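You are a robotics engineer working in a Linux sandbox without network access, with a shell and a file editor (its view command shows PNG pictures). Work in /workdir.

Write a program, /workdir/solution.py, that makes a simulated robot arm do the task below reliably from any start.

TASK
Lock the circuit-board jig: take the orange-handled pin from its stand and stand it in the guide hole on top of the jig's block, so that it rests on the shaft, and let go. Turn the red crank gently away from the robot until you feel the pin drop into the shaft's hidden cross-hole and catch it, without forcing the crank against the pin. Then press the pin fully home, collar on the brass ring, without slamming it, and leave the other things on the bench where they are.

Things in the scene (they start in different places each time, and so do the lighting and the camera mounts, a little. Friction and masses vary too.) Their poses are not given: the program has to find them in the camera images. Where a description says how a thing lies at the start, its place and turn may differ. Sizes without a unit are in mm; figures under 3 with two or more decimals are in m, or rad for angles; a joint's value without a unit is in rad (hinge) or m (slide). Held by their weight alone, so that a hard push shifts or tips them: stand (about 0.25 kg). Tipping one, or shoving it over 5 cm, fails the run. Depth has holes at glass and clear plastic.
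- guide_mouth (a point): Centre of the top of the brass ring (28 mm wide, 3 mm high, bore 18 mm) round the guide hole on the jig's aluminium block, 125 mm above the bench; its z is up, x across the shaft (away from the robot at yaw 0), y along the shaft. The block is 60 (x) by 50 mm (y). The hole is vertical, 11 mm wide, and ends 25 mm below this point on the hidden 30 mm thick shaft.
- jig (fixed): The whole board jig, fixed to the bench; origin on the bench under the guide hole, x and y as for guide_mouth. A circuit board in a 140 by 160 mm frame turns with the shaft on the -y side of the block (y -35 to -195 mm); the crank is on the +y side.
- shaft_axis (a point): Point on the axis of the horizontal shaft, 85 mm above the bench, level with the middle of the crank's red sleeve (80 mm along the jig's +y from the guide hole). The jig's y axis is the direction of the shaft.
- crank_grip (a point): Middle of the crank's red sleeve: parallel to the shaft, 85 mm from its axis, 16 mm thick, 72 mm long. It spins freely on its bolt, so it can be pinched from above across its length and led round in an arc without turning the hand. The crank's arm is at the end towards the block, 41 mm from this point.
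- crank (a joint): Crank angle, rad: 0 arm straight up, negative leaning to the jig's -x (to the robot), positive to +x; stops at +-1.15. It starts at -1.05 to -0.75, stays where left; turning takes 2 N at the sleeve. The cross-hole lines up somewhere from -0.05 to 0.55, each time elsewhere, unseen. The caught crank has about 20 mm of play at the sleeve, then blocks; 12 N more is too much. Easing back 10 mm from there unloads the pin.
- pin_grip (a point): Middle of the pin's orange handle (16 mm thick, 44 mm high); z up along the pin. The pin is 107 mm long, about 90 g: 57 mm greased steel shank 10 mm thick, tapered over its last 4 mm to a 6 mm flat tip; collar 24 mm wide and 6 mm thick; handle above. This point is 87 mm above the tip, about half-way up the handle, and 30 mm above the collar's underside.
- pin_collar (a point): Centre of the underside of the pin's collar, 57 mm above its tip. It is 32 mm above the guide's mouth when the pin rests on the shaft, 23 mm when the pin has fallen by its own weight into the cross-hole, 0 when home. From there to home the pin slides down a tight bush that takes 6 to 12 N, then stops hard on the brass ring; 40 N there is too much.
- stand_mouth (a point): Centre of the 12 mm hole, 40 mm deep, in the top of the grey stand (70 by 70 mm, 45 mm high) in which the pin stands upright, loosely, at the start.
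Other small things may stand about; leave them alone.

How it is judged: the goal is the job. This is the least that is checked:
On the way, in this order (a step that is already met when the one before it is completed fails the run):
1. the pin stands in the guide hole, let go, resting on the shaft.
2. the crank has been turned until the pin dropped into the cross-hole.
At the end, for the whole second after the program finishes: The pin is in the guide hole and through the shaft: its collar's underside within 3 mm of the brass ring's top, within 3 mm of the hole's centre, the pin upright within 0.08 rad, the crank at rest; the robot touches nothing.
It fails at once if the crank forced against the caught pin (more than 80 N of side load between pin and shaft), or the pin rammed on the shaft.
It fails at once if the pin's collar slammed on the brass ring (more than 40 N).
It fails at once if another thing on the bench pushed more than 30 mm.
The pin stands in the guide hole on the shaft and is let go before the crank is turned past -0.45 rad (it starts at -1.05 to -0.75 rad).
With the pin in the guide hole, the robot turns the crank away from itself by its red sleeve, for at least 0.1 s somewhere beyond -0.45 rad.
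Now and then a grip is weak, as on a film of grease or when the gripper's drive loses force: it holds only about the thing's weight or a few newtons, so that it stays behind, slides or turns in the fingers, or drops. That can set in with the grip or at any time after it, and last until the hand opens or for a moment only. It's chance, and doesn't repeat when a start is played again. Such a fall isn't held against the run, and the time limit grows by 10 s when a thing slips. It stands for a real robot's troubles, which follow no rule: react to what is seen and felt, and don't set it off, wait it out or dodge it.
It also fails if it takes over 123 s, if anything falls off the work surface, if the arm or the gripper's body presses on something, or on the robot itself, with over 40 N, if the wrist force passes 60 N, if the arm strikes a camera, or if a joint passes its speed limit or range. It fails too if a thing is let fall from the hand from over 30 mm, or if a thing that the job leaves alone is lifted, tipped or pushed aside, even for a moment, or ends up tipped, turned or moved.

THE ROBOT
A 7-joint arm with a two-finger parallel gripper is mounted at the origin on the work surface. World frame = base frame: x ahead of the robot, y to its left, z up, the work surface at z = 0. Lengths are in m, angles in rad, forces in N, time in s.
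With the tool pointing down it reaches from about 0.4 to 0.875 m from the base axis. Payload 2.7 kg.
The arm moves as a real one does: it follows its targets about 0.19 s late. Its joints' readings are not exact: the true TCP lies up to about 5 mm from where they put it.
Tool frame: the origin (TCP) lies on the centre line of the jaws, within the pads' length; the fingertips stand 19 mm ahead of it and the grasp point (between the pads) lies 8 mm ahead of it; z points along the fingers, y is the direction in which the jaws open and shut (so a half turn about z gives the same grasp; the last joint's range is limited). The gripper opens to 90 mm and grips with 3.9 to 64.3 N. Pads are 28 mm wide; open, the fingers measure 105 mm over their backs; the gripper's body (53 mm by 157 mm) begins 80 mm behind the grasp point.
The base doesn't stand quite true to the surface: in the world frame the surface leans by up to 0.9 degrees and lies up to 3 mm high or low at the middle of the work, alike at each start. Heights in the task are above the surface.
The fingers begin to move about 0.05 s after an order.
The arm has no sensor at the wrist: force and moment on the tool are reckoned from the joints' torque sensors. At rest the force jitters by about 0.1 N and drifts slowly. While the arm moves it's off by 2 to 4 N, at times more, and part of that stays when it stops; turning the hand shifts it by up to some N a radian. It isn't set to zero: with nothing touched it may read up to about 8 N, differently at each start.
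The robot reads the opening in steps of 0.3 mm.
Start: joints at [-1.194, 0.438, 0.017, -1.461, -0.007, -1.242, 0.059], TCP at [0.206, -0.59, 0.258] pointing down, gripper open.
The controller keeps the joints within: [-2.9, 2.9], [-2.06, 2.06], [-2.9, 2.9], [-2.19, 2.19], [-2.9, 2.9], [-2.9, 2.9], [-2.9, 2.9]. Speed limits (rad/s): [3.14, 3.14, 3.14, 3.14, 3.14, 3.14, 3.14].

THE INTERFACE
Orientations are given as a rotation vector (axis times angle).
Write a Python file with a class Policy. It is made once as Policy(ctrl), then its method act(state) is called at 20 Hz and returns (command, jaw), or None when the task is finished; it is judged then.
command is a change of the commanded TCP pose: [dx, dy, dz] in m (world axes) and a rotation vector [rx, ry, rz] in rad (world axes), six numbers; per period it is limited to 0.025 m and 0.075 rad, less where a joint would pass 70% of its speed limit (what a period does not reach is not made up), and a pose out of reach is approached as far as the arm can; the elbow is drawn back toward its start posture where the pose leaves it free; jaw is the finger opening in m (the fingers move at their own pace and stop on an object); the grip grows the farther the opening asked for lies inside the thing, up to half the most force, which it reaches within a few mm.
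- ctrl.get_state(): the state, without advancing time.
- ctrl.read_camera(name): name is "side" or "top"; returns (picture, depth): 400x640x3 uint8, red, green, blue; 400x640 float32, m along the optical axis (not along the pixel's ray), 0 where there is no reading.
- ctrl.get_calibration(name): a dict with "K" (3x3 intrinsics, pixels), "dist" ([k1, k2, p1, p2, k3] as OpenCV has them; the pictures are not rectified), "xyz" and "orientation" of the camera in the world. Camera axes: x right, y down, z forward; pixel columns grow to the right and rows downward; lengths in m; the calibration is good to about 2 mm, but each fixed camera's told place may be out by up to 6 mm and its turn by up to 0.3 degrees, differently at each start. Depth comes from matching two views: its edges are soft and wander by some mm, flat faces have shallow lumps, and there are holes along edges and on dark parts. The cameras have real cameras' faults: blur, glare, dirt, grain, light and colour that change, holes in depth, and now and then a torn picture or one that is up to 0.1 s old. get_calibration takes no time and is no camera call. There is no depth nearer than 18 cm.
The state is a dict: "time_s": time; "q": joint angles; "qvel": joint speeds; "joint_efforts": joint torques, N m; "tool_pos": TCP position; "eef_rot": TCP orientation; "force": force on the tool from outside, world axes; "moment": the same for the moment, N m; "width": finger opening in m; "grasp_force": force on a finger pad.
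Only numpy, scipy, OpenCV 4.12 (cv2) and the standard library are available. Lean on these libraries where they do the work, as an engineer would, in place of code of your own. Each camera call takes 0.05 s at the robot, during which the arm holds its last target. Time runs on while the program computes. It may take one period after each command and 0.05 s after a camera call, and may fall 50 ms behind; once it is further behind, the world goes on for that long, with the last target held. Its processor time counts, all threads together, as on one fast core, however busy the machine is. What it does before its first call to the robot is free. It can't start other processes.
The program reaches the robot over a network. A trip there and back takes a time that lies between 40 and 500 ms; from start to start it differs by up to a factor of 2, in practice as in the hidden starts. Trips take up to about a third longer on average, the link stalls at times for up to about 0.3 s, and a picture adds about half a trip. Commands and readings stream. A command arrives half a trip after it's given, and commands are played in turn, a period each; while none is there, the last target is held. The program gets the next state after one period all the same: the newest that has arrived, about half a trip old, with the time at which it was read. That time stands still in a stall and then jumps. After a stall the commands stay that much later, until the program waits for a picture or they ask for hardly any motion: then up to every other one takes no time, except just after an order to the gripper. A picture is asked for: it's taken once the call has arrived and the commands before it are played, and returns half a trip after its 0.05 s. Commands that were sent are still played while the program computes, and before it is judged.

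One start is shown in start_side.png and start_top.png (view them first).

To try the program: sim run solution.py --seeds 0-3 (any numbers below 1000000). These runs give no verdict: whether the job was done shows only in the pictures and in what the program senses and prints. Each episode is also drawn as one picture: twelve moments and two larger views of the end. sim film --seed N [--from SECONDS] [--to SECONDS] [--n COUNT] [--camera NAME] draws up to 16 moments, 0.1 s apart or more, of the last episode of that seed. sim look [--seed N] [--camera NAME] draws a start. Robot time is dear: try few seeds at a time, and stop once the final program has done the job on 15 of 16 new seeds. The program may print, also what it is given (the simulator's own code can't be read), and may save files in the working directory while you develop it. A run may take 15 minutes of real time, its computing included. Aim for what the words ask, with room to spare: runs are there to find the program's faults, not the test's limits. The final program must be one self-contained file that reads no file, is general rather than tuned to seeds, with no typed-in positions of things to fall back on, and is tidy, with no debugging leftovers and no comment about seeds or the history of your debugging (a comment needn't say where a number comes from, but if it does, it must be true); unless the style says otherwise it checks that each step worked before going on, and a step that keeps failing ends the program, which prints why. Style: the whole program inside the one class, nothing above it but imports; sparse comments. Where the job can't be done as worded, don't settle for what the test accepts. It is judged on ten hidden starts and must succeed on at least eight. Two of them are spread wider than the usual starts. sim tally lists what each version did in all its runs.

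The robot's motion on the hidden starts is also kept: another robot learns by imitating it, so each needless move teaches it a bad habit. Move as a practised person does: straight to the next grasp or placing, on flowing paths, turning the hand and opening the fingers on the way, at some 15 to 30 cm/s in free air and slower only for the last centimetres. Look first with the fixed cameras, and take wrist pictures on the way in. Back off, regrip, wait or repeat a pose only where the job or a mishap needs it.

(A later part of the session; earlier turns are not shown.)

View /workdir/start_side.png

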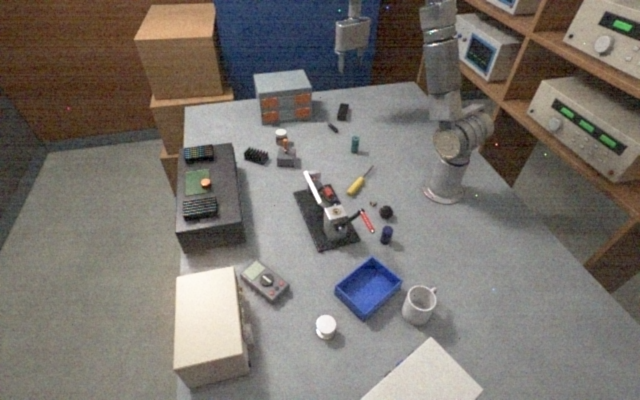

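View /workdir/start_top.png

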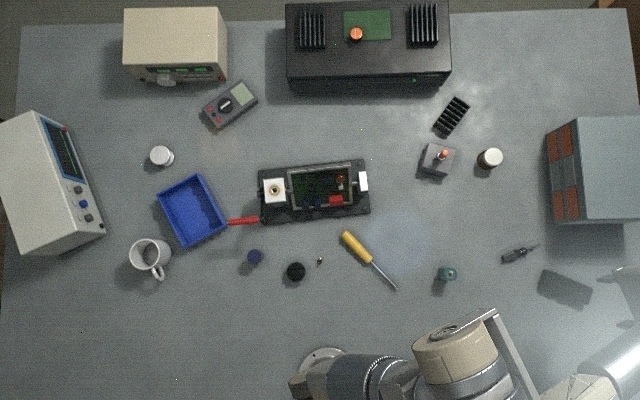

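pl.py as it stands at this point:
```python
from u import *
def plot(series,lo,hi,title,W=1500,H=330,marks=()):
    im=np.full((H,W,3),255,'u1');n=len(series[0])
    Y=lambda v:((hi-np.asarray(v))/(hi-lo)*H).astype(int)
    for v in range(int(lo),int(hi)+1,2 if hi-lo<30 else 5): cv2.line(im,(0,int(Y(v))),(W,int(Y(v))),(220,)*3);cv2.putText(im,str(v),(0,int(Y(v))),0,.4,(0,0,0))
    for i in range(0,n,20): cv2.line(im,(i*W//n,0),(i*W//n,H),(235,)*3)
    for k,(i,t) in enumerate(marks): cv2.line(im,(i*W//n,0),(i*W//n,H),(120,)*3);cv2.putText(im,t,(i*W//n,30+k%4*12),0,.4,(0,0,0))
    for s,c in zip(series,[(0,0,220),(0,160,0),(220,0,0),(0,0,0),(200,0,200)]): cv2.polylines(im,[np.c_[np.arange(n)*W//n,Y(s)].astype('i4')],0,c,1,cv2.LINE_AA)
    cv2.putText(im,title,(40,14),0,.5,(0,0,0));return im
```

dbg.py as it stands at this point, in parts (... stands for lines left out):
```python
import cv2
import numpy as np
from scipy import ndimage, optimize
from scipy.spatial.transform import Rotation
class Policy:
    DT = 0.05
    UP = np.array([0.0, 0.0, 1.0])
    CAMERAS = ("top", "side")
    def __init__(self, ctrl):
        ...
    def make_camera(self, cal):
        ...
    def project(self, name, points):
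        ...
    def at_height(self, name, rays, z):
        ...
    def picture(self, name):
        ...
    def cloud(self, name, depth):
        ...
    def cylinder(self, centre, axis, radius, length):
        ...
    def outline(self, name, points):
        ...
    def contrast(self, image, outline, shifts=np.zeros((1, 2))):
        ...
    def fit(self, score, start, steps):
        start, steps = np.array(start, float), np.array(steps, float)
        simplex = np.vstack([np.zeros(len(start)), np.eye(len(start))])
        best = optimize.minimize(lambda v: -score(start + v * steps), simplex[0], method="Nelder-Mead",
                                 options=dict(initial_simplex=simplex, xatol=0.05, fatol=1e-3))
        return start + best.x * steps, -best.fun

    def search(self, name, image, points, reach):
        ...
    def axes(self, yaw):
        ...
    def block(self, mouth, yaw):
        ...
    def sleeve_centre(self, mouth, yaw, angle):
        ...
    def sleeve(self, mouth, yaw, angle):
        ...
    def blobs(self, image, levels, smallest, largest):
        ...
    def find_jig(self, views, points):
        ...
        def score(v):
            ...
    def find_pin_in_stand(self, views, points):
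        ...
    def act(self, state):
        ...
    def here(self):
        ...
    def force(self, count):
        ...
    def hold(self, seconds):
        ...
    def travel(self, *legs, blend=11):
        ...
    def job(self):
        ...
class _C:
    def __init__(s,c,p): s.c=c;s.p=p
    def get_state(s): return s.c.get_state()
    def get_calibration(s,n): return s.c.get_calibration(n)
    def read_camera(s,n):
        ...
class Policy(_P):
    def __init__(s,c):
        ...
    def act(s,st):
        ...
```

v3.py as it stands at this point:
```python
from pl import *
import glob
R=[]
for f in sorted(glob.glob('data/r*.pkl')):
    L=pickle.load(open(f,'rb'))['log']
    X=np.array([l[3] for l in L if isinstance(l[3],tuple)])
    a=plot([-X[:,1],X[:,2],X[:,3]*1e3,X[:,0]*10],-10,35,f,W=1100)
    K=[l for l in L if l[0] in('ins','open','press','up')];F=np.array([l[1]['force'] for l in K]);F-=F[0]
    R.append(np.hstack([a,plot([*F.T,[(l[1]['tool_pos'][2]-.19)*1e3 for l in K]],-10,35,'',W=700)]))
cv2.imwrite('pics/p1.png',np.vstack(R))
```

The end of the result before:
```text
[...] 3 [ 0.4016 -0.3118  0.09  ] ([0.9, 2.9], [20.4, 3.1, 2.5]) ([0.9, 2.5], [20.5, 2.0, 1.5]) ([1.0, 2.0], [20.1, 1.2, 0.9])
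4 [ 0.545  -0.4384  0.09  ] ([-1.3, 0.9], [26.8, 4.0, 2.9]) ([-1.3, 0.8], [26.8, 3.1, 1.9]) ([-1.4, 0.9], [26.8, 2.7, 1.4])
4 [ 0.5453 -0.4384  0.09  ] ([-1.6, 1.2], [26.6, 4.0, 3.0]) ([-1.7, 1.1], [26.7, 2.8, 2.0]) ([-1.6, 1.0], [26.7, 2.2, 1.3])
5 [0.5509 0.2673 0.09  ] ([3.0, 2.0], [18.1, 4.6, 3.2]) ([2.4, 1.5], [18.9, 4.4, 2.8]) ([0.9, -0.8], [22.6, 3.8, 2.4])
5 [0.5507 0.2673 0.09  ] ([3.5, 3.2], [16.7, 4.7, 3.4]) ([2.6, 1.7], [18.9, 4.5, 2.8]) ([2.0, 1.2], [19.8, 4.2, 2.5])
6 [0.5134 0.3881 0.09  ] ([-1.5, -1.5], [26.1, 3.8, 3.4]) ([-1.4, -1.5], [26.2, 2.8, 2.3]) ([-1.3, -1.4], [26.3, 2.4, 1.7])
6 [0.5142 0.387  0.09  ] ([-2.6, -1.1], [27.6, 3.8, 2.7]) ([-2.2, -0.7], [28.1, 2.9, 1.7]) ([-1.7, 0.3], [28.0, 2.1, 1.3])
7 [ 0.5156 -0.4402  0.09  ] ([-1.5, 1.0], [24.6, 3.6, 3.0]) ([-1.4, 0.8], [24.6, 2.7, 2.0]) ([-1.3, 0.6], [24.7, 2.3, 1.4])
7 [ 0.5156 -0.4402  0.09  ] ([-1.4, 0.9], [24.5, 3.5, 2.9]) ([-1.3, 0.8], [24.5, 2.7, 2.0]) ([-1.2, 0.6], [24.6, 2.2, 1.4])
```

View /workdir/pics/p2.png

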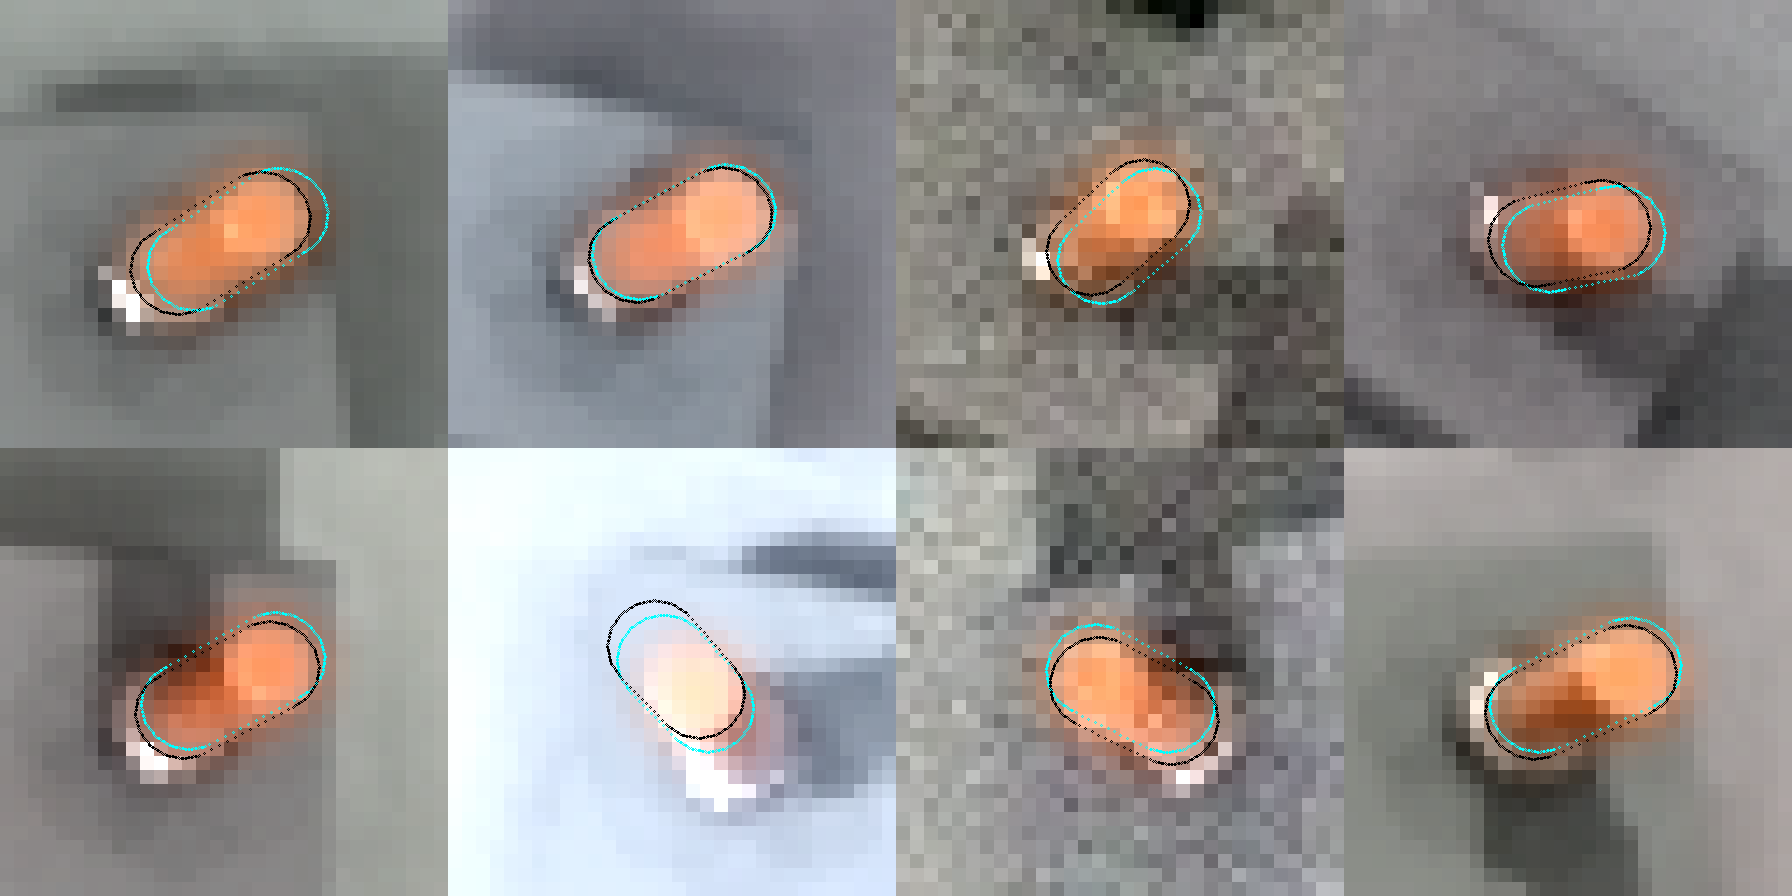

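```bash
cd /workdir; cat > solution.py <<'E'
import cv2
import numpy as np
from scipy import ndimage, optimize
from scipy.spatial.transform import Rotation


class Policy:
    """Stands the pin in the jig's guide, cranks until the pin catches, and presses it home.

    A pose is [x, y, z of the grasp point, yaw of the jaw axis, tilt about that axis, opening].
    The steps are generators that set self.pose and yield once a period.
    """

    DT = 0.05
    UP = np.array([0.0, 0.0, 1.0])
    OPEN, PINCH = 0.05, 0.008
    MOUTH_HEIGHT = 0.125
    GUIDE_DEPTH = 0.025
    CRANK_RADIUS = 0.085
    TIP_TO_HANDLE = 0.085
    TIP_TO_GRASP = 0.082
    FINGERTIP = 0.011

    def __init__(self, ctrl):
        self.ctrl = ctrl
        self.cams = {name: self.make_camera(ctrl.get_calibration(name)) for name in ("top", "side")}
        self.pose = None
        self.forces = []
        self.steps = self.job()

    def act(self, state):
        self.state = state
        self.forces = self.forces[-19:] + [np.array(state["force"])]
        if self.pose is None:
            self.sent = np.array(state["tool_pos"]), Rotation.from_rotvec(state["eef_rot"])
            across = self.sent[1].apply([0, -1, 0])
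            self.pose = np.r_[self.here(), np.arctan2(across[1], across[0]), 0, state["width"]]
        try:
            next(self.steps)
        except StopIteration:
            return None
        except RuntimeError as reason:
            print("Stopped:", reason)
            return None
        rot = self.hand_rotation(self.pose)
        pos = self.pose[:3] - rot.apply([0, 0, 0.008])
        command = np.r_[pos - self.sent[0], (rot * self.sent[1].inv()).as_rotvec()]
        self.sent = pos, rot
        return command, float(self.pose[5])

    # The job

    def job(self):
        grasp = self.survey()
        for _ in range(5):
            if (yield from self.fetch_pin(grasp)) and (yield from self.insert_pin()):
                break
            print("The pin slipped from the fingers.")
            grasp = yield from self.find_lost_pin()
            if grasp is None:
                break
        else:
            raise RuntimeError("the pin keeps slipping from the fingers")
        for _ in range(3):
            yield from self.grip_crank()
            if not (yield from self.turn_crank()):
                print("The sleeve slipped from the fingers.")
            elif (yield from self.press_pin()):
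                print("The pin is home.")
                return
        raise RuntimeError("the pin would not go home in three tries at the crank")

    def survey(self):
        for _ in range(5):
            views = {name: self.picture(name) for name in self.cams}
            points = self.cloud(views["top"])
            jig, pin = self.find_jig(views, points), self.find_pin_in_stand(views["top"], points)
            if jig is not None and pin is not None:
                break
        else:
            raise RuntimeError("the cameras do not show the " + ("jig" if jig is None else "pin"))
        self.mouths, self.yaw, self.angle = jig
        self.mouth = (self.mouths["top"] + self.mouths["side"]) / 2
        self.first_views, self.scene, self.lookout = views, points, self.pose.copy()
        # With this yaw the side camera sees the handle between the fingers.
        sight = self.cams["side"]["pos"] - self.mouth
        self.view_yaw = np.arctan2(-sight[0], sight[1])
        self.stand_grasp = self.upright_grasp(pin)
        return self.stand_grasp

    def upright_grasp(self, handle):
        point = handle - self.offset("top") - (self.TIP_TO_HANDLE - self.TIP_TO_GRASP) * self.UP
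        return np.r_[point, np.clip(self.view_yaw, *self.yaw_range(point)), 0, self.OPEN]

    def fetch_pin(self, grasp):
        """Picks the pin up and brings it over the guide; False if it is lost on the way."""
        above = self.changed(grasp, z=max(grasp[2] + 0.07, self.tallest(self.pose, grasp) + 0.055))
        yield from self.travel(self.route(self.pose, above) + [(grasp, 0.13)])
        yield from self.set_jaws(self.PINCH, 0.45)
        height = self.MOUTH_HEIGHT + self.TIP_TO_GRASP
        hover = np.r_[self.mouth[:2], height + 0.04, self.view_yaw, 0, self.PINCH]
        lifted = self.changed(self.pose, z=height + 0.065)
        legs = [(self.changed(self.pose, z=grasp[2] + 0.045), 0.12), (lifted, 0.25)]
        legs += self.route(lifted, self.changed(hover, z=height + 0.07)) + [(hover, 0.12)]
        yield from self.travel(legs, abort=self.hand_empty)
        yield from self.hold(0.2)
        return not self.hand_empty()

    def insert_pin(self):
        """Stands the held pin on the shaft and lets go; False if the pin is lost."""
        across, along = self.axes(self.view_yaw)
        reach, touched = self.TIP_TO_GRASP, False
        for nudge in (0, 0, 0.005, -0.005, 0.009, -0.009):
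            seen = self.sight_handle(lambda: self.here() + (self.TIP_TO_HANDLE - reach) * self.UP, 0.045)
            if seen is None or self.hand_empty():
                break
            # The side view confounds nearer with lower until a touch has fixed the tip's height.
            aside, nearer, lower = seen
            if touched:
                nearer = np.clip(nearer, -0.012, 0.012)
            elif lower > 0.008:
                reach, nearer = reach + lower, 0
            else:
                nearer = np.clip(0.3 * nearer, -0.002, 0.002)
            aim = self.mouth - aside * across + (nudge - nearer) * along + (reach + 0.006) * self.UP
            yield from self.travel([(np.r_[aim, self.pose[3:]], 0.08)], blend=7)
            depth = yield from self.lower_pin(reach)
            if self.hand_empty() or depth > self.GUIDE_DEPTH - 0.006 or self.pin_in_guide():
                self.seat = self.here()
                yield from self.set_jaws(self.OPEN, 0.3)
                return self.pin_in_guide()
            print("The pin missed the guide hole.")
            reach, touched = reach - min(depth, 0.002), True
            yield from self.travel([(self.changed(self.pose, z=self.MOUTH_HEIGHT + reach + 0.012), 0.06)], blend=7)
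            yield from self.hold(0.25)
        if self.hand_empty():
            return False
        raise RuntimeError("the held pin could not be brought into the guide hole")

    def lower_pin(self, reach):
        """Lowers the pin, giving way sideways, until it rests; returns the tip's depth below the mouth."""
        zero, blocked = self.force(8), 0.0
        floor = self.MOUTH_HEIGHT + reach - self.GUIDE_DEPTH
        while True:
            left = self.here()[2] - floor
            force = self.force(2) - zero
            if left > self.GUIDE_DEPTH + 0.004 and force[2] < 3:
                zero = self.force(12)
            blocked = blocked + self.DT if force[2] > 4.5 else 0.0
            if blocked > (0 if left < 0.006 else 1.5) or self.pose[2] < floor - 0.012 or self.hand_empty():
                self.pose[2] = self.here()[2]
                return self.GUIDE_DEPTH - left
            if blocked:
                self.pose[2] = max(self.pose[2], self.here()[2] - 0.002)
            else:
                self.pose[2] -= np.interp(self.pose[2] - floor, [0.002, 0.006], [0.004, 0.012]) * self.DT
            self.pose[:2] += 0.0005 * self.beyond(force[:2], 1.5) * self.DT
            yield

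    def find_lost_pin(self):
        """Returns a grasp for the pin, or None if it stands in the guide."""
        if self.pin_in_guide():
            return None
        seen = self.sight_handle(lambda: self.stand_grasp[:3], 0.02)
        if seen is not None and abs(seen[0]) < 0.01 and abs(seen[2]) < 0.015:
            return self.stand_grasp
        yield from self.travel(self.route(self.pose, self.lookout))
        yield from self.hold(0.2)
        self.picture("top")
        raise RuntimeError("lost")

    def grip_crank(self):
        across, along = self.axes(self.view_yaw)
        self.hub = self.mouth + across * np.clip((self.seat - self.mouth) @ across, -0.012, 0.012)
        grasp = np.r_[self.crank_point(self.angle), self.nearest_yaw(self.yaw), 0, 0.045]
        legs = [(self.changed(grasp, z=grasp[2] + 0.05), 0.2), (grasp, 0.11)]
        if np.linalg.norm(self.pose[:2] - self.hub[:2]) < 0.03:
            legs.insert(0, (np.r_[self.pose[:3] + 0.04 * along + 0.012 * self.UP, self.pose[3:]], 0.16))
        yield from self.travel(legs)
        yield from self.set_jaws(self.PINCH, 0.45)

    def turn_crank(self):
        """Turns until the pin blocks the crank, eases back and lets go; False if the sleeve is lost."""
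        across, radius = self.axes(self.yaw)[0], self.CRANK_RADIUS
        zero, give, speed = self.force(6), np.zeros(3), 0.0
        start, angles, drags = self.state["time_s"], [], []
        while True:
            arm = self.here() - give - self.crank_point(0) + radius * self.UP
            actual = np.arctan2(arm @ across, arm[2])
            outward = np.sin(actual) * across + np.cos(actual) * self.UP
            force = self.force(3) - zero
            drag = force @ (np.sin(actual) * self.UP - np.cos(actual) * across)
            if actual > -0.25:
                angles.append(actual)
                drags.append(drag)
            earlier = [d for a, d in zip(angles, drags) if 0.07 < actual - a < 0.3]
            if actual > -0.06 and earlier and drag > np.median(earlier) + 3.5:
                break
            if self.state["time_s"] > start + 1.2 and not 0.011 < self.state["width"] < 0.024:
                self.angle = actual - max(self.state["width"] - 0.016, 0) / 2 / radius
                yield from self.set_jaws(self.OPEN, 0.3)
                return False
            if self.angle > 0.95:
                yield from self.set_jaws(self.OPEN, 0.3)
                raise RuntimeError("the crank passed the cross-hole's range without being caught")
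            speed = min(speed + 0.005, np.interp(self.angle, [-0.45, -0.15], [0.045, 0.007]))
            self.angle += speed * self.DT / radius
            give += 0.00015 * self.beyond(force @ outward, 2.0) * outward * self.DT
            self.pose[:3] = self.crank_point(self.angle) + give
            yield
        for self.angle in np.linspace(self.angle, actual - 0.012 / radius, 10)[1:]:
            self.pose[:3] = self.crank_point(self.angle) + give
            yield
        yield from self.hold(0.15)
        yield from self.set_jaws(0.04, 0.2)
        return True

    def press_pin(self):
        """Pushes on the handle's top with shut fingertips until a hard stop; True if that is home."""
        home = self.MOUTH_HEIGHT + 0.05 + self.FINGERTIP
        over = np.r_[self.hub[:2], home + 0.05, self.pose[3], 0, 0]
        yield from self.travel([(self.changed(self.pose, z=home + 0.035), 0.16), (over, 0.16),
                                (self.changed(over, z=home + 0.038), 0.06)], blend=9)
        zero, pushes, fast, stopped = self.force(8), [], 0.011, False
        while not stopped and self.pose[2] > home - 0.012:
            left = self.here()[2] - home
            push = (self.force(2) - zero)[2]
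            if left > 0.037:
                zero = self.force(8)
            elif push > 5 and left > 0.03 and fast > 0.003:
                # A touch this high may be a pin still standing on the shaft.
                fast, self.pose[2] = 0.003, self.here()[2] - 0.002
            if left < 0.02:
                pushes.append(push)
            stopped = push > 21 or (left < 0.006 and push > np.median(pushes) + 6)
            if self.here()[2] - self.pose[2] < 0.0075:
                self.pose[2] -= np.interp(self.pose[2] - home, [0.003, 0.006], [0.003, fast]) * self.DT
            yield
        self.pose[2] = self.here()[2]
        yield from self.travel([(over, 0.16)], blend=7)
        if not (stopped and left < 0.007):
            print("The pin did not go home.")
            return False
        return True

    # Motion and touch

    def here(self):
        return self.state["tool_pos"] + Rotation.from_rotvec(self.state["eef_rot"]).apply([0, 0, 0.008])

    def force(self, count):
        return np.mean(self.forces[-count:], axis=0)

    def hand_empty(self):
        return self.state["width"] < 0.011

    def beyond(self, force, deadband):
        return np.clip(force - np.clip(force, -deadband, deadband), -8, 8)

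    def axes(self, yaw):
        return np.array([np.cos(yaw), np.sin(yaw), 0]), np.array([-np.sin(yaw), np.cos(yaw), 0])

    def hand_rotation(self, pose):
        across, along = self.axes(pose[3])
        return Rotation.from_rotvec(across * pose[4]) * Rotation.from_matrix(-np.c_[along, across, self.UP])

    def yaw_range(self, point):
        """Hand yaws that keep the last joint in its range."""
        bearing = np.arctan2(point[1], point[0])
        return bearing - 1.1, bearing + 4.3

    def nearest_yaw(self, yaw):
        return yaw + np.pi * np.round((self.pose[3] - yaw) / np.pi)

    def changed(self, pose, z):
        return np.r_[pose[:2], z, pose[3:]]

    def crank_point(self, angle):
        return self.sleeve_centre(self.hub, self.yaw, angle) - 0.002 * self.UP

    def tallest(self, start, end):
        """Height of the tallest thing near the line between two poses, the robot left out."""
        points = self.scene[self.scene[..., 2] < 0.18]
        line = end[:2] - start[:2]
        share = np.clip((points[:, :2] - start[:2]) @ line / (line @ line + 1e-9), 0.4, 1)
        return points[np.linalg.norm(points[:, :2] - start[:2] - share[:, None] * line, axis=1) < 0.06, 2].max(initial=0)

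    def route(self, start, end):
        """Legs along a line, bowed out where it would pass too near the base."""
        poses = np.linspace(start, end, 7)
        radii = np.linalg.norm(poses[:, :2], axis=1)
        poses[:, :2] *= np.maximum(1, min(0.45, radii[0], radii[-1]) / radii)[:, None]
        return [(pose, 0.27) for pose in poses[1:]]

    def travel(self, legs, blend=11, abort=None):
        """Follows (pose, speed) legs with blended corners, braking if abort() turns true."""
        poses, times = [self.pose], [0.0]
        for pose, speed in legs:
            change = pose - poses[-1]
            times.append(times[-1] + max(np.linalg.norm(change[:3]) / speed, np.linalg.norm(change[3:5]), self.DT))
            poses.append(pose)
        ticks = np.arange(2 - blend, times[-1] / self.DT + blend) * self.DT
        window = np.hanning(blend + 2)[1:-1]
        path = [np.convolve(np.interp(ticks, times, part), window / window.sum(), "valid") for part in np.transpose(poses)]
        for pose in np.transpose(path):
            if abort and abort():
                step = pose - self.pose
                for share in (0.8, 0.6, 0.4, 0.2):
                    self.pose = self.pose + share * step
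                    yield
                return
            self.pose = pose
            yield

    def hold(self, seconds):
        for _ in range(round(seconds / self.DT)):
            yield

    def set_jaws(self, opening, seconds):
        for self.pose[5] in np.linspace(self.pose[5], opening, 5)[1:]:
            yield
        yield from self.hold(seconds - 4 * self.DT)

    # Finding things

    def find_jig(self, views, points):
        """Returns the guide's mouth as each camera places it, the jig's yaw and the crank's angle."""
        top, found = views["top"], []
        for blob in self.blobs(top["red"], (0.25, 0.1), 70, 500):
            flat = self.at_height(blob, 0.138)
            spread, directions = np.linalg.eigh(np.cov(flat[:, :2].T))
            width, length = np.sqrt(12 * abs(spread))
            if not (0.045 < length < 0.1 and width < 0.03):
                continue
            for along in (directions[:, 1], -directions[:, 1]):
                yaw = np.arctan2(-along[0], along[1])
                mouth = np.r_[(flat.mean(0) - self.sleeve_centre(np.zeros(3), yaw, -0.9))[:2], self.MOUTH_HEIGHT]
                u, v = self.project("top", mouth)[0].astype(int).clip(6)
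                if np.sum(abs(points[v - 6:v + 7, u - 6:u + 7, 2] - self.MOUTH_HEIGHT) < 0.017) > 50:
                    move, score = self.search("top", top["light"], self.block(mouth, yaw), 0.02)
                    found.append((score, mouth + move, yaw))
        if not found:
            return None
        top_score, mouth, yaw = max(found, key=lambda f: f[0])
        move, side_score = self.search("side", views["side"]["light"], self.block(mouth, yaw), 0.024)
        if top_score < 0.06 or side_score < 0.03:
            return None
        mouths = {"top": mouth, "side": mouth + move}

        def score(v):
            return sum(self.contrast(views[n]["red"], self.outline(n, self.sleeve(mouths[n], *v)))[0]
                       + self.contrast(views[n]["light"], self.outline(n, self.block(mouths[n], v[0])))[0] for n in views)

        angle = max(np.arange(-1.15, -0.6, 0.06), key=lambda a: score((yaw, a)))
        (yaw, angle), _ = self.maximise(score, (yaw, angle), (0.02, 0.04))
        return mouths, yaw, angle

    def find_pin_in_stand(self, top, points):
        """Centre of the orange blob that has the stand's top around it and the bench beyond."""
        found = []
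        for blob in self.blobs(top["warm"], (0.3, 0.12), 15, 250):
            centre = self.at_height(blob, 0.09).mean(0)
            v, u = (max(int(b.mean()), 40) for b in blob)
            near = points[v - 40:v + 40, u - 40:u + 40].reshape(-1, 3)
            radius = np.linalg.norm(near[:, :2] - centre[:2], axis=1)
            on, off = near[(radius > 0.016) & (radius < 0.03), 2], near[(radius > 0.055) & (radius < 0.07), 2]
            if min(len(on), len(off)) > 50:
                found.append((np.mean(abs(on - 0.045) < 0.01) * np.mean(off < 0.025), centre))
        score, centre = max(found, key=lambda f: f[0], default=(0, None))
        if score < 0.4:
            return None
        centre = centre + self.search("top", top["warm"], self.handle(centre), 0.008)[0]
        return self.refine_handle(top["rgb"], centre)

    def refine_handle(self, rgb, centre):
        """Fits a rendering of the upright handle and collar, colours left free, to the top picture."""
        origin = self.project("top", centre)[0]
        patch = cv2.cvtColor(cv2.getRectSubPix(rgb, (33, 33), tuple(origin.round())), cv2.COLOR_RGB2YCrCb).astype(float)

        def mask(points):
            hull = cv2.convexHull(((self.project("top", points) - origin.round() + 16.5) * 8).astype(np.int32))
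            return cv2.fillConvexPoly(np.zeros((264, 264), np.float32), hull, 1)

        body = mask(self.handle(centre))
        cap = mask(self.cylinder(centre + 0.022 * self.UP, self.UP, 0.008, 0))
        collar = mask(self.cylinder(centre - 0.025 * self.UP, self.UP, 0.012, 0.006)) * (1 - body)
        parts = cv2.resize(np.dstack([body, cap, collar]), (33, 33), interpolation=cv2.INTER_AREA)
        rows, cols = np.nonzero(ndimage.distance_transform_edt(parts[..., 0] < 0.5) < 3.3)
        # The camera blurs colour more than brightness.
        bases = [np.linalg.qr(np.c_[cv2.GaussianBlur(parts, (0, 0), blur)[rows, cols], np.ones(len(rows)), rows, cols])[0]
                 for blur in (0.6, 1.7, 1.7)]

        def score(v):
            du, dv = self.project("top", centre + [*v, 0])[0] - origin
            seen = [ndimage.map_coordinates(patch[..., c], [rows + dv, cols + du], mode="nearest") for c in range(3)]
            return -sum(np.log1p(np.var(y - q @ (q.T @ y))) for y, q in zip(seen, bases)) - v @ v / 0.01 ** 2

        return centre + [*self.maximise(score, (0, 0), (0.002, 0.002))[0], 0]

    def sight_handle(self, expected, span):
        """How far the side camera sees the upright handle from expected(): aside, and nearer or else lower."""
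        for _ in range(3):
            image = self.picture("side")["orange"]
            centre = expected() + self.offset("side")
            sight = self.cams["side"]["pos"] - centre
            yaw = np.arctan2(-sight[0], sight[1])
            move, score = self.search("side", image, self.handle(centre), 0.016, span, yaw)
            if score > 0.05:
                across, along = self.axes(yaw)
                return move @ across, move @ along, move @ along * sight[2] / (sight @ along)
        return None

    def pin_in_guide(self):
        seen = self.sight_handle(lambda: self.mouth + (self.TIP_TO_HANDLE - self.GUIDE_DEPTH) * self.UP, 0.034)
        return seen is not None and abs(seen[0]) < 0.013 and abs(seen[2]) < 0.017

    # Cameras and shapes

    def make_camera(self, cal):
        rot = Rotation.from_rotvec(cal["orientation"]).as_matrix()
        grid = np.dstack(np.meshgrid(np.arange(640.0), np.arange(400.0))).reshape(-1, 1, 2)
        flat = cv2.undistortPoints(grid, cal["K"], cal["dist"]).reshape(400, 640, 2)
        rays = np.dstack([flat, np.ones((400, 640))]) @ rot.T
        return dict(K=cal["K"], dist=cal["dist"], rot=rot, pos=np.array(cal["xyz"], float), rays=rays)

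    def picture(self, name):
        rgb, depth = self.ctrl.read_camera(name)
        self.state = self.ctrl.get_state()
        r, g, b = cv2.split(cv2.GaussianBlur(rgb.astype(np.float32), (0, 0), 0.7))
        return dict(rgb=rgb, depth=depth, light=(r + g + b) / 765, red=(r - g) / (r + 30), warm=(r - b) / (r + 30),
                    orange=np.minimum(2 * (r - g), 3 * (g - b)).clip(0) / (r + 80))

    def offset(self, name):
        """Where a camera places things, less where the arm is told they are."""
        return self.mouths[name] - self.mouth

    def project(self, name, points):
        cam = self.cams[name]
        local = (np.reshape(points, (-1, 3)) - cam["pos"]) @ cam["rot"]
        return cv2.projectPoints(local, np.zeros(3), np.zeros(3), cam["K"], cam["dist"])[0].reshape(-1, 2)

    def at_height(self, pixels, z):
        pos, rays = self.cams["top"]["pos"], self.cams["top"]["rays"][pixels]
        return pos + rays * (z - pos[2]) / rays[..., 2:]

    def cloud(self, top):
        """The top camera's points, z being the height above the bench; nan where there is no depth."""
        cam = self.cams["top"]
        points = cam["pos"] + cam["rays"] * np.where(top["depth"] > 0, top["depth"], np.nan)[..., None]
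        near = points[::4, ::4].reshape(-1, 3)
        near = near[abs(near[:, 2]) < 0.035]
        basis = np.c_[near[:, :2], np.ones(len(near))]
        plane = np.array([0, 0, np.median(near[:, 2])])
        for band in (0.012, 0.006):
            keep = abs(near[:, 2] - basis @ plane) < band
            plane = np.linalg.lstsq(basis[keep], near[keep, 2], rcond=None)[0]
        points[..., 2] -= points[..., :2] @ plane[:2] + plane[2]
        return points

    def blobs(self, image, levels, smallest, largest):
        image = image - np.median(image[::4, ::4])
        for level in levels:
            _, labels, stats, _ = cv2.connectedComponentsWithStats((image > level).astype(np.uint8))
            for i, (x, y, w, h, area) in enumerate(stats):
                if i and smallest <= area <= largest:
                    rows, cols = np.nonzero(labels[y:y + h, x:x + w] == i)
                    yield rows + y, cols + x

    def outline(self, name, points):
        """Pixels along a convex body's silhouette, their inward normals and their weights."""
        hull = cv2.convexHull(self.project(name, points).astype(np.float32))[:, 0].astype(float)
        edges = np.roll(hull, -1, 0) - hull
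        lengths = np.linalg.norm(edges, axis=1) + 1e-9
        share = (np.arange(12)[:, None, None] + 0.5) / 12
        inward = np.c_[-edges[:, 1], edges[:, 0]] / lengths[:, None]
        return (hull + share * edges).reshape(-1, 2), np.tile(inward, (12, 1)), np.tile(lengths, 12) / lengths.sum() / 12

    def contrast(self, image, outline, shifts=((0, 0),)):
        """Mean step from outside to inside the outline, for each shift of it."""
        at, inward, weight = outline
        at = at + np.asarray(shifts)[:, None]
        inner, outer = (ndimage.map_coordinates(image, (at + s * inward).T[::-1], order=1, mode="nearest")
                        for s in (1.2, -1.2))
        return 0.1 * weight @ np.arcsinh((inner - outer) / 0.1)

    def search(self, name, image, points, wide, deep=None, yaw=0.0):
        """Level shift of a convex body that best puts its outline on the image's edges, and its score."""
        spans = [np.arange(-reach, reach + 1e-6, 0.002) for reach in (wide, deep or wide)]
        moves = np.dstack(np.meshgrid(*spans)).reshape(-1, 2) @ np.array(self.axes(yaw))
        middle = points.mean(0)
        outline, origin = self.outline(name, points), self.project(name, middle)

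        def scores(moves):
            return self.contrast(image, outline, self.project(name, middle + moves) - origin)

        move, score = self.maximise(lambda v: scores([*v, 0])[0], moves[np.argmax(scores(moves)), :2], (0.001, 0.001))
        return np.r_[move, 0], score

    def maximise(self, score, start, steps):
        simplex = np.vstack([np.zeros(len(start)), np.eye(len(start))])
        best = optimize.minimize(lambda v: -score(start + v * steps), simplex[0], method="Nelder-Mead",
                                 options=dict(initial_simplex=simplex, xatol=0.05, fatol=1e-3))
        return start + best.x * steps, -best.fun

    def cylinder(self, centre, axis, radius, length):
        side = np.cross(axis, np.eye(3)[np.argmin(abs(axis))])
        side /= np.linalg.norm(side)
        turn = np.linspace(0, 2 * np.pi, 16, endpoint=False)[:, None]
        rim = centre + radius * (np.cos(turn) * side + np.sin(turn) * np.cross(axis, side))
        return np.vstack([rim - axis * length / 2, rim + axis * length / 2])

    def handle(self, centre):
        return self.cylinder(centre, self.UP, 0.008, 0.044)

    def block(self, mouth, yaw):
        across, along = self.axes(yaw)
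        return np.array([mouth + i * across + j * along - 0.003 * self.UP for i in (-0.03, 0.03) for j in (-0.025, 0.025)])

    def sleeve_centre(self, mouth, yaw, angle):
        across, along = self.axes(yaw)
        return mouth + 0.08 * along - 0.04 * self.UP + self.CRANK_RADIUS * (np.sin(angle) * across + np.cos(angle) * self.UP)

    def sleeve(self, mouth, yaw, angle):
        return self.cylinder(self.sleeve_centre(mouth, yaw, angle), self.axes(yaw)[1], 0.008, 0.072)
E
sed -i 's/        self.mouth = (self.mouths/        self.mouth = self.seat = (self.mouths/' solution.py
cat >> wrap.txt <<'E'
    def search(s,name,image,points,wide,deep=None,yaw=0.):
        r=super().search(name,image,points,wide,deep,yaw)
        print('t%.1f'%s.state['time_s'],name,wide,deep,(r[0][:2]*1e3).round(1),'%.3f'%r[1],end=' | ');return r
E
cat > rep.py <<'E'
from pl import *
import glob,sys,re
txt=open('out.txt').read();R=[];rows=[]
for blk in re.split(r'(?m)^(?=seed \d+:)',txt):
    m=re.search(r'data/r\d+.pkl',blk)
    if not m: continue
    sd=blk.split(':')[0];d=pickle.load(open(m[0],'rb'));L=d['log'];I=d['info']
    sel=lambda n:[l for l in L if l[0].endswith(n)]
    G=[l[1]['grasp_force'] for l in L if l[2][5]==.008 and .012<l[1]['width']<.0162]
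    o=sd+' yaw %.2f weak %d'%(I['yaw'],sum(g<25 for g in G))
    K=sel('lower_pin');T=[l for l in L if 'turn_crank' in l[0] and 'drag' in l[3]];P=sel('press_pin')
    if K: F=np.array([l[1]['force'] for l in K]);F-=F[:15].mean(0);o+=' | seat left %.1f side %.1f adm %s'%(K[-1][3]['left']*1e3,np.linalg.norm(F[:,:2],axis=1).max(),((K[-1][2]-K[0][2])[:2]*1e3).round(1))
    X=[[0,0]]
    if T:
        ac=np.array([np.cos(I['yaw']),np.sin(I['yaw']),0]);A=np.array([l[3]['actual'] for l in T]);F=np.array([l[1]['force'] for l in T]);F-=F[0]
        dr=F[:,2]*np.sin(A)-F@ac*np.cos(A);X=[dr,F[:,2]*np.cos(A)+F@ac*np.sin(A),A*10]
        o+=' | catch %.2f extra %.1f'%(A[-1],dr[-20:].max()-np.median(dr[(A>-.2)&(A<A[-1]-.07)]))
    if P: o+=' | home left %.1f push %.1f'%(P[-1][3]['left']*1e3,P[-1][3]['push'])
    print(o)
    F=np.array([l[1]['force'] for l in L]);F-=F[0]
    R.append(np.hstack([plot([*F.T,[l[1]['tool_pos'][2]*100 for l in L],[l[1]['grasp_force'] for l in L]],-15,35,sd,W=1300,H=220),plot(X,-10,15,'',W=500,H=220)]))
    u,v=proj(d['cal']['side'],I['mouths']['side']+[0,0,.06])[0].astype(int)
cv2.imwrite('pics/p1.png',np.vstack(R[:8]))
E
cat > go.sh <<'E'
cat solution.py wrap.txt $2 > dbg.py; sim run dbg.py --seeds $1 > out.txt; cat out.txt >> all.txt; sed 's/(forces smoothed.*limit)//' out.txt | grep -v printed; python3 rep.py
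E
bash go.sh 4-7
```

View /workdir/pics/p1.png

```text
seed 4: stopped at 36.52 s: the program stopped with an error, or used up its computing time (36.52 s, 0.19 s of it while the program computed)
  peaks : {'wrist_N': 22.34, 'joint_speed': 0.24}
    Traceback (most recent call last):
      File "/workdir/dbg.py", line 549, in act
        pickle.dump(dict(log=s.log,shots=s.shots,info=info,cal={n:s.ctrl.get_calibration(n) for n in s.CAMERAS}),open(fn,'wb'))
                                                                                                     ^^^^^^^^^
    AttributeError: 'Policy' object has no attribute 'CAMERAS'
    t0.9 top 0.02 None [ 3.5 -3. ] 0.246 | t0.9 top 0.02 None [-27.6 -10.6] 0.025 | t0.9 top 0.02 None [ 14.1 -19.6] 0.022 | t0.9 top 0.02 None [ 4.9 -1.1] 0.247 | t0.9 side 0.024 None [4.7 1.4] 0.178 | t0.9 top 0.008 None [ 0.4 -0.5] 0.163 | t8.6 side 0.016 0.045 [-3.8 -1.5] 0.054 | t14.1 side 0.016 0.034 [ 0.7 -3.9] 0.123 | The pin is home.
    data/r2900265.pkl
seed 5: stopped at 38.22 s: the program stopped with an error, or used up its computing time (38.22 s, 0.17 s of it while the program computed)
  peaks : {'wrist_N': 26.12, 'joint_speed': 0.25}
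    Traceback (most recent call last):
      File "/workdir/dbg.py", line 549, in act
        pickle.dump(dict(log=s.log,shots=s.shots,info=info,cal={n:s.ctrl.get_calibration(n) for n in s.CAMERAS}),open(fn,'wb'))
                                                                                                     ^^^^^^^^^
    AttributeError: 'Policy' object has no attribute 'CAMERAS'
    t0.9 top 0.02 None [5.3 2.8] 0.233 | t0.9 top 0.02 None [5.3 2.4] 0.233 | t0.9 side 0.024 None [ 1.3 -1.4] 0.209 | t0.9 top 0.008 None [ 1.4 -0.2] 0.131 | t9.1 side 0.016 0.045 [-2.4  0.3] 0.114 | t14.8 side 0.016 0.034 [ -0.5 -10. ] 0.114 | The pin is home.
    data/r2989882.pkl
seed 6: stopped at 38.86 s: the program stopped with an error, or used up its computing time (38.86 s, 0.18 s of it while the program computed)
  peaks : {'wrist_N': 21.41, 'joint_speed': 0.23}
    Traceback (most recent call last):
      File "/workdir/dbg.py", line 549, in act
        pickle.dump(dict(log=s.log,shots=s.shots,info=info,cal={n:s.ctrl.get_calibration(n) for n in s.CAMERAS}),open(fn,'wb'))
                                                                                                     ^^^^^^^^^
    AttributeError: 'Policy' object has no attribute 'CAMERAS'
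    t0.9 top 0.02 None [-0.8 -0.3] 0.238 | t0.9 top 0.02 None [  3.4 -13.9] 0.023 | t0.9 top 0.02 None [11.9  7.7] 0.043 | t0.9 top 0.02 None [-0.9  1.7] 0.238 | t0.9 side 0.024 None [1.5 0.3] 0.184 | t0.9 top 0.008 None [0.9 0.1] 0.156 | t10.4 side 0.016 0.045 [-0.4  7.9] 0.088 | t15.9 side 0.016 0.034 [-1.   3.3] 0.101 | The pin is home.
    data/r3261417.pkl
seed 7: stopped at 32.06 s: the program stopped with an error, or used up its computing time (32.06 s, 0.15 s of it while the program computed)
  peaks : {'wrist_N': 21.77, 'joint_speed': 0.26}
    Traceback (most recent call last):
      File "/workdir/dbg.py", line 549, in act
        pickle.dump(dict(log=s.log,shots=s.shots,info=info,cal={n:s.ctrl.get_calibration(n) for n in s.CAMERAS}),open(fn,'wb'))
                                                                                                     ^^^^^^^^^
    AttributeError: 'Policy' object has no attribute 'CAMERAS'
    t0.6 top 0.02 None [0.2 0.8] 0.239 | t0.6 top 0.02 None [0.7 2.3] 0.239 | t0.6 side 0.024 None [ 2.2 -0.6] 0.202 | t0.6 top 0.008 None [ 0.5 -0.1] 0.160 | t7.6 side 0.016 0.045 [1.6 2.9] 0.102 | t13.2 side 0.016 0.034 [-4.4 -3.9] 0.108 | The pin is home.
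    data/r2858681.pkl
seed 4 drawn, picture: /workdir/pics/film_18_4.png
seed 5 drawn, picture: /workdir/pics/film_18_5.png
seed 6 drawn, picture: /workdir/pics/film_18_6.png
seed 7 drawn, picture: /workdir/pics/film_18_7.png
4 run
Traceback (most recent call last):
  File "/workdir/rep.py", line 10, in <module>
    o=sd+' yaw %.2f weak %d'%(I['yaw'],sum(g<25 for g in G))
                              ~^^^^^^^
KeyError: 'yaw'
```

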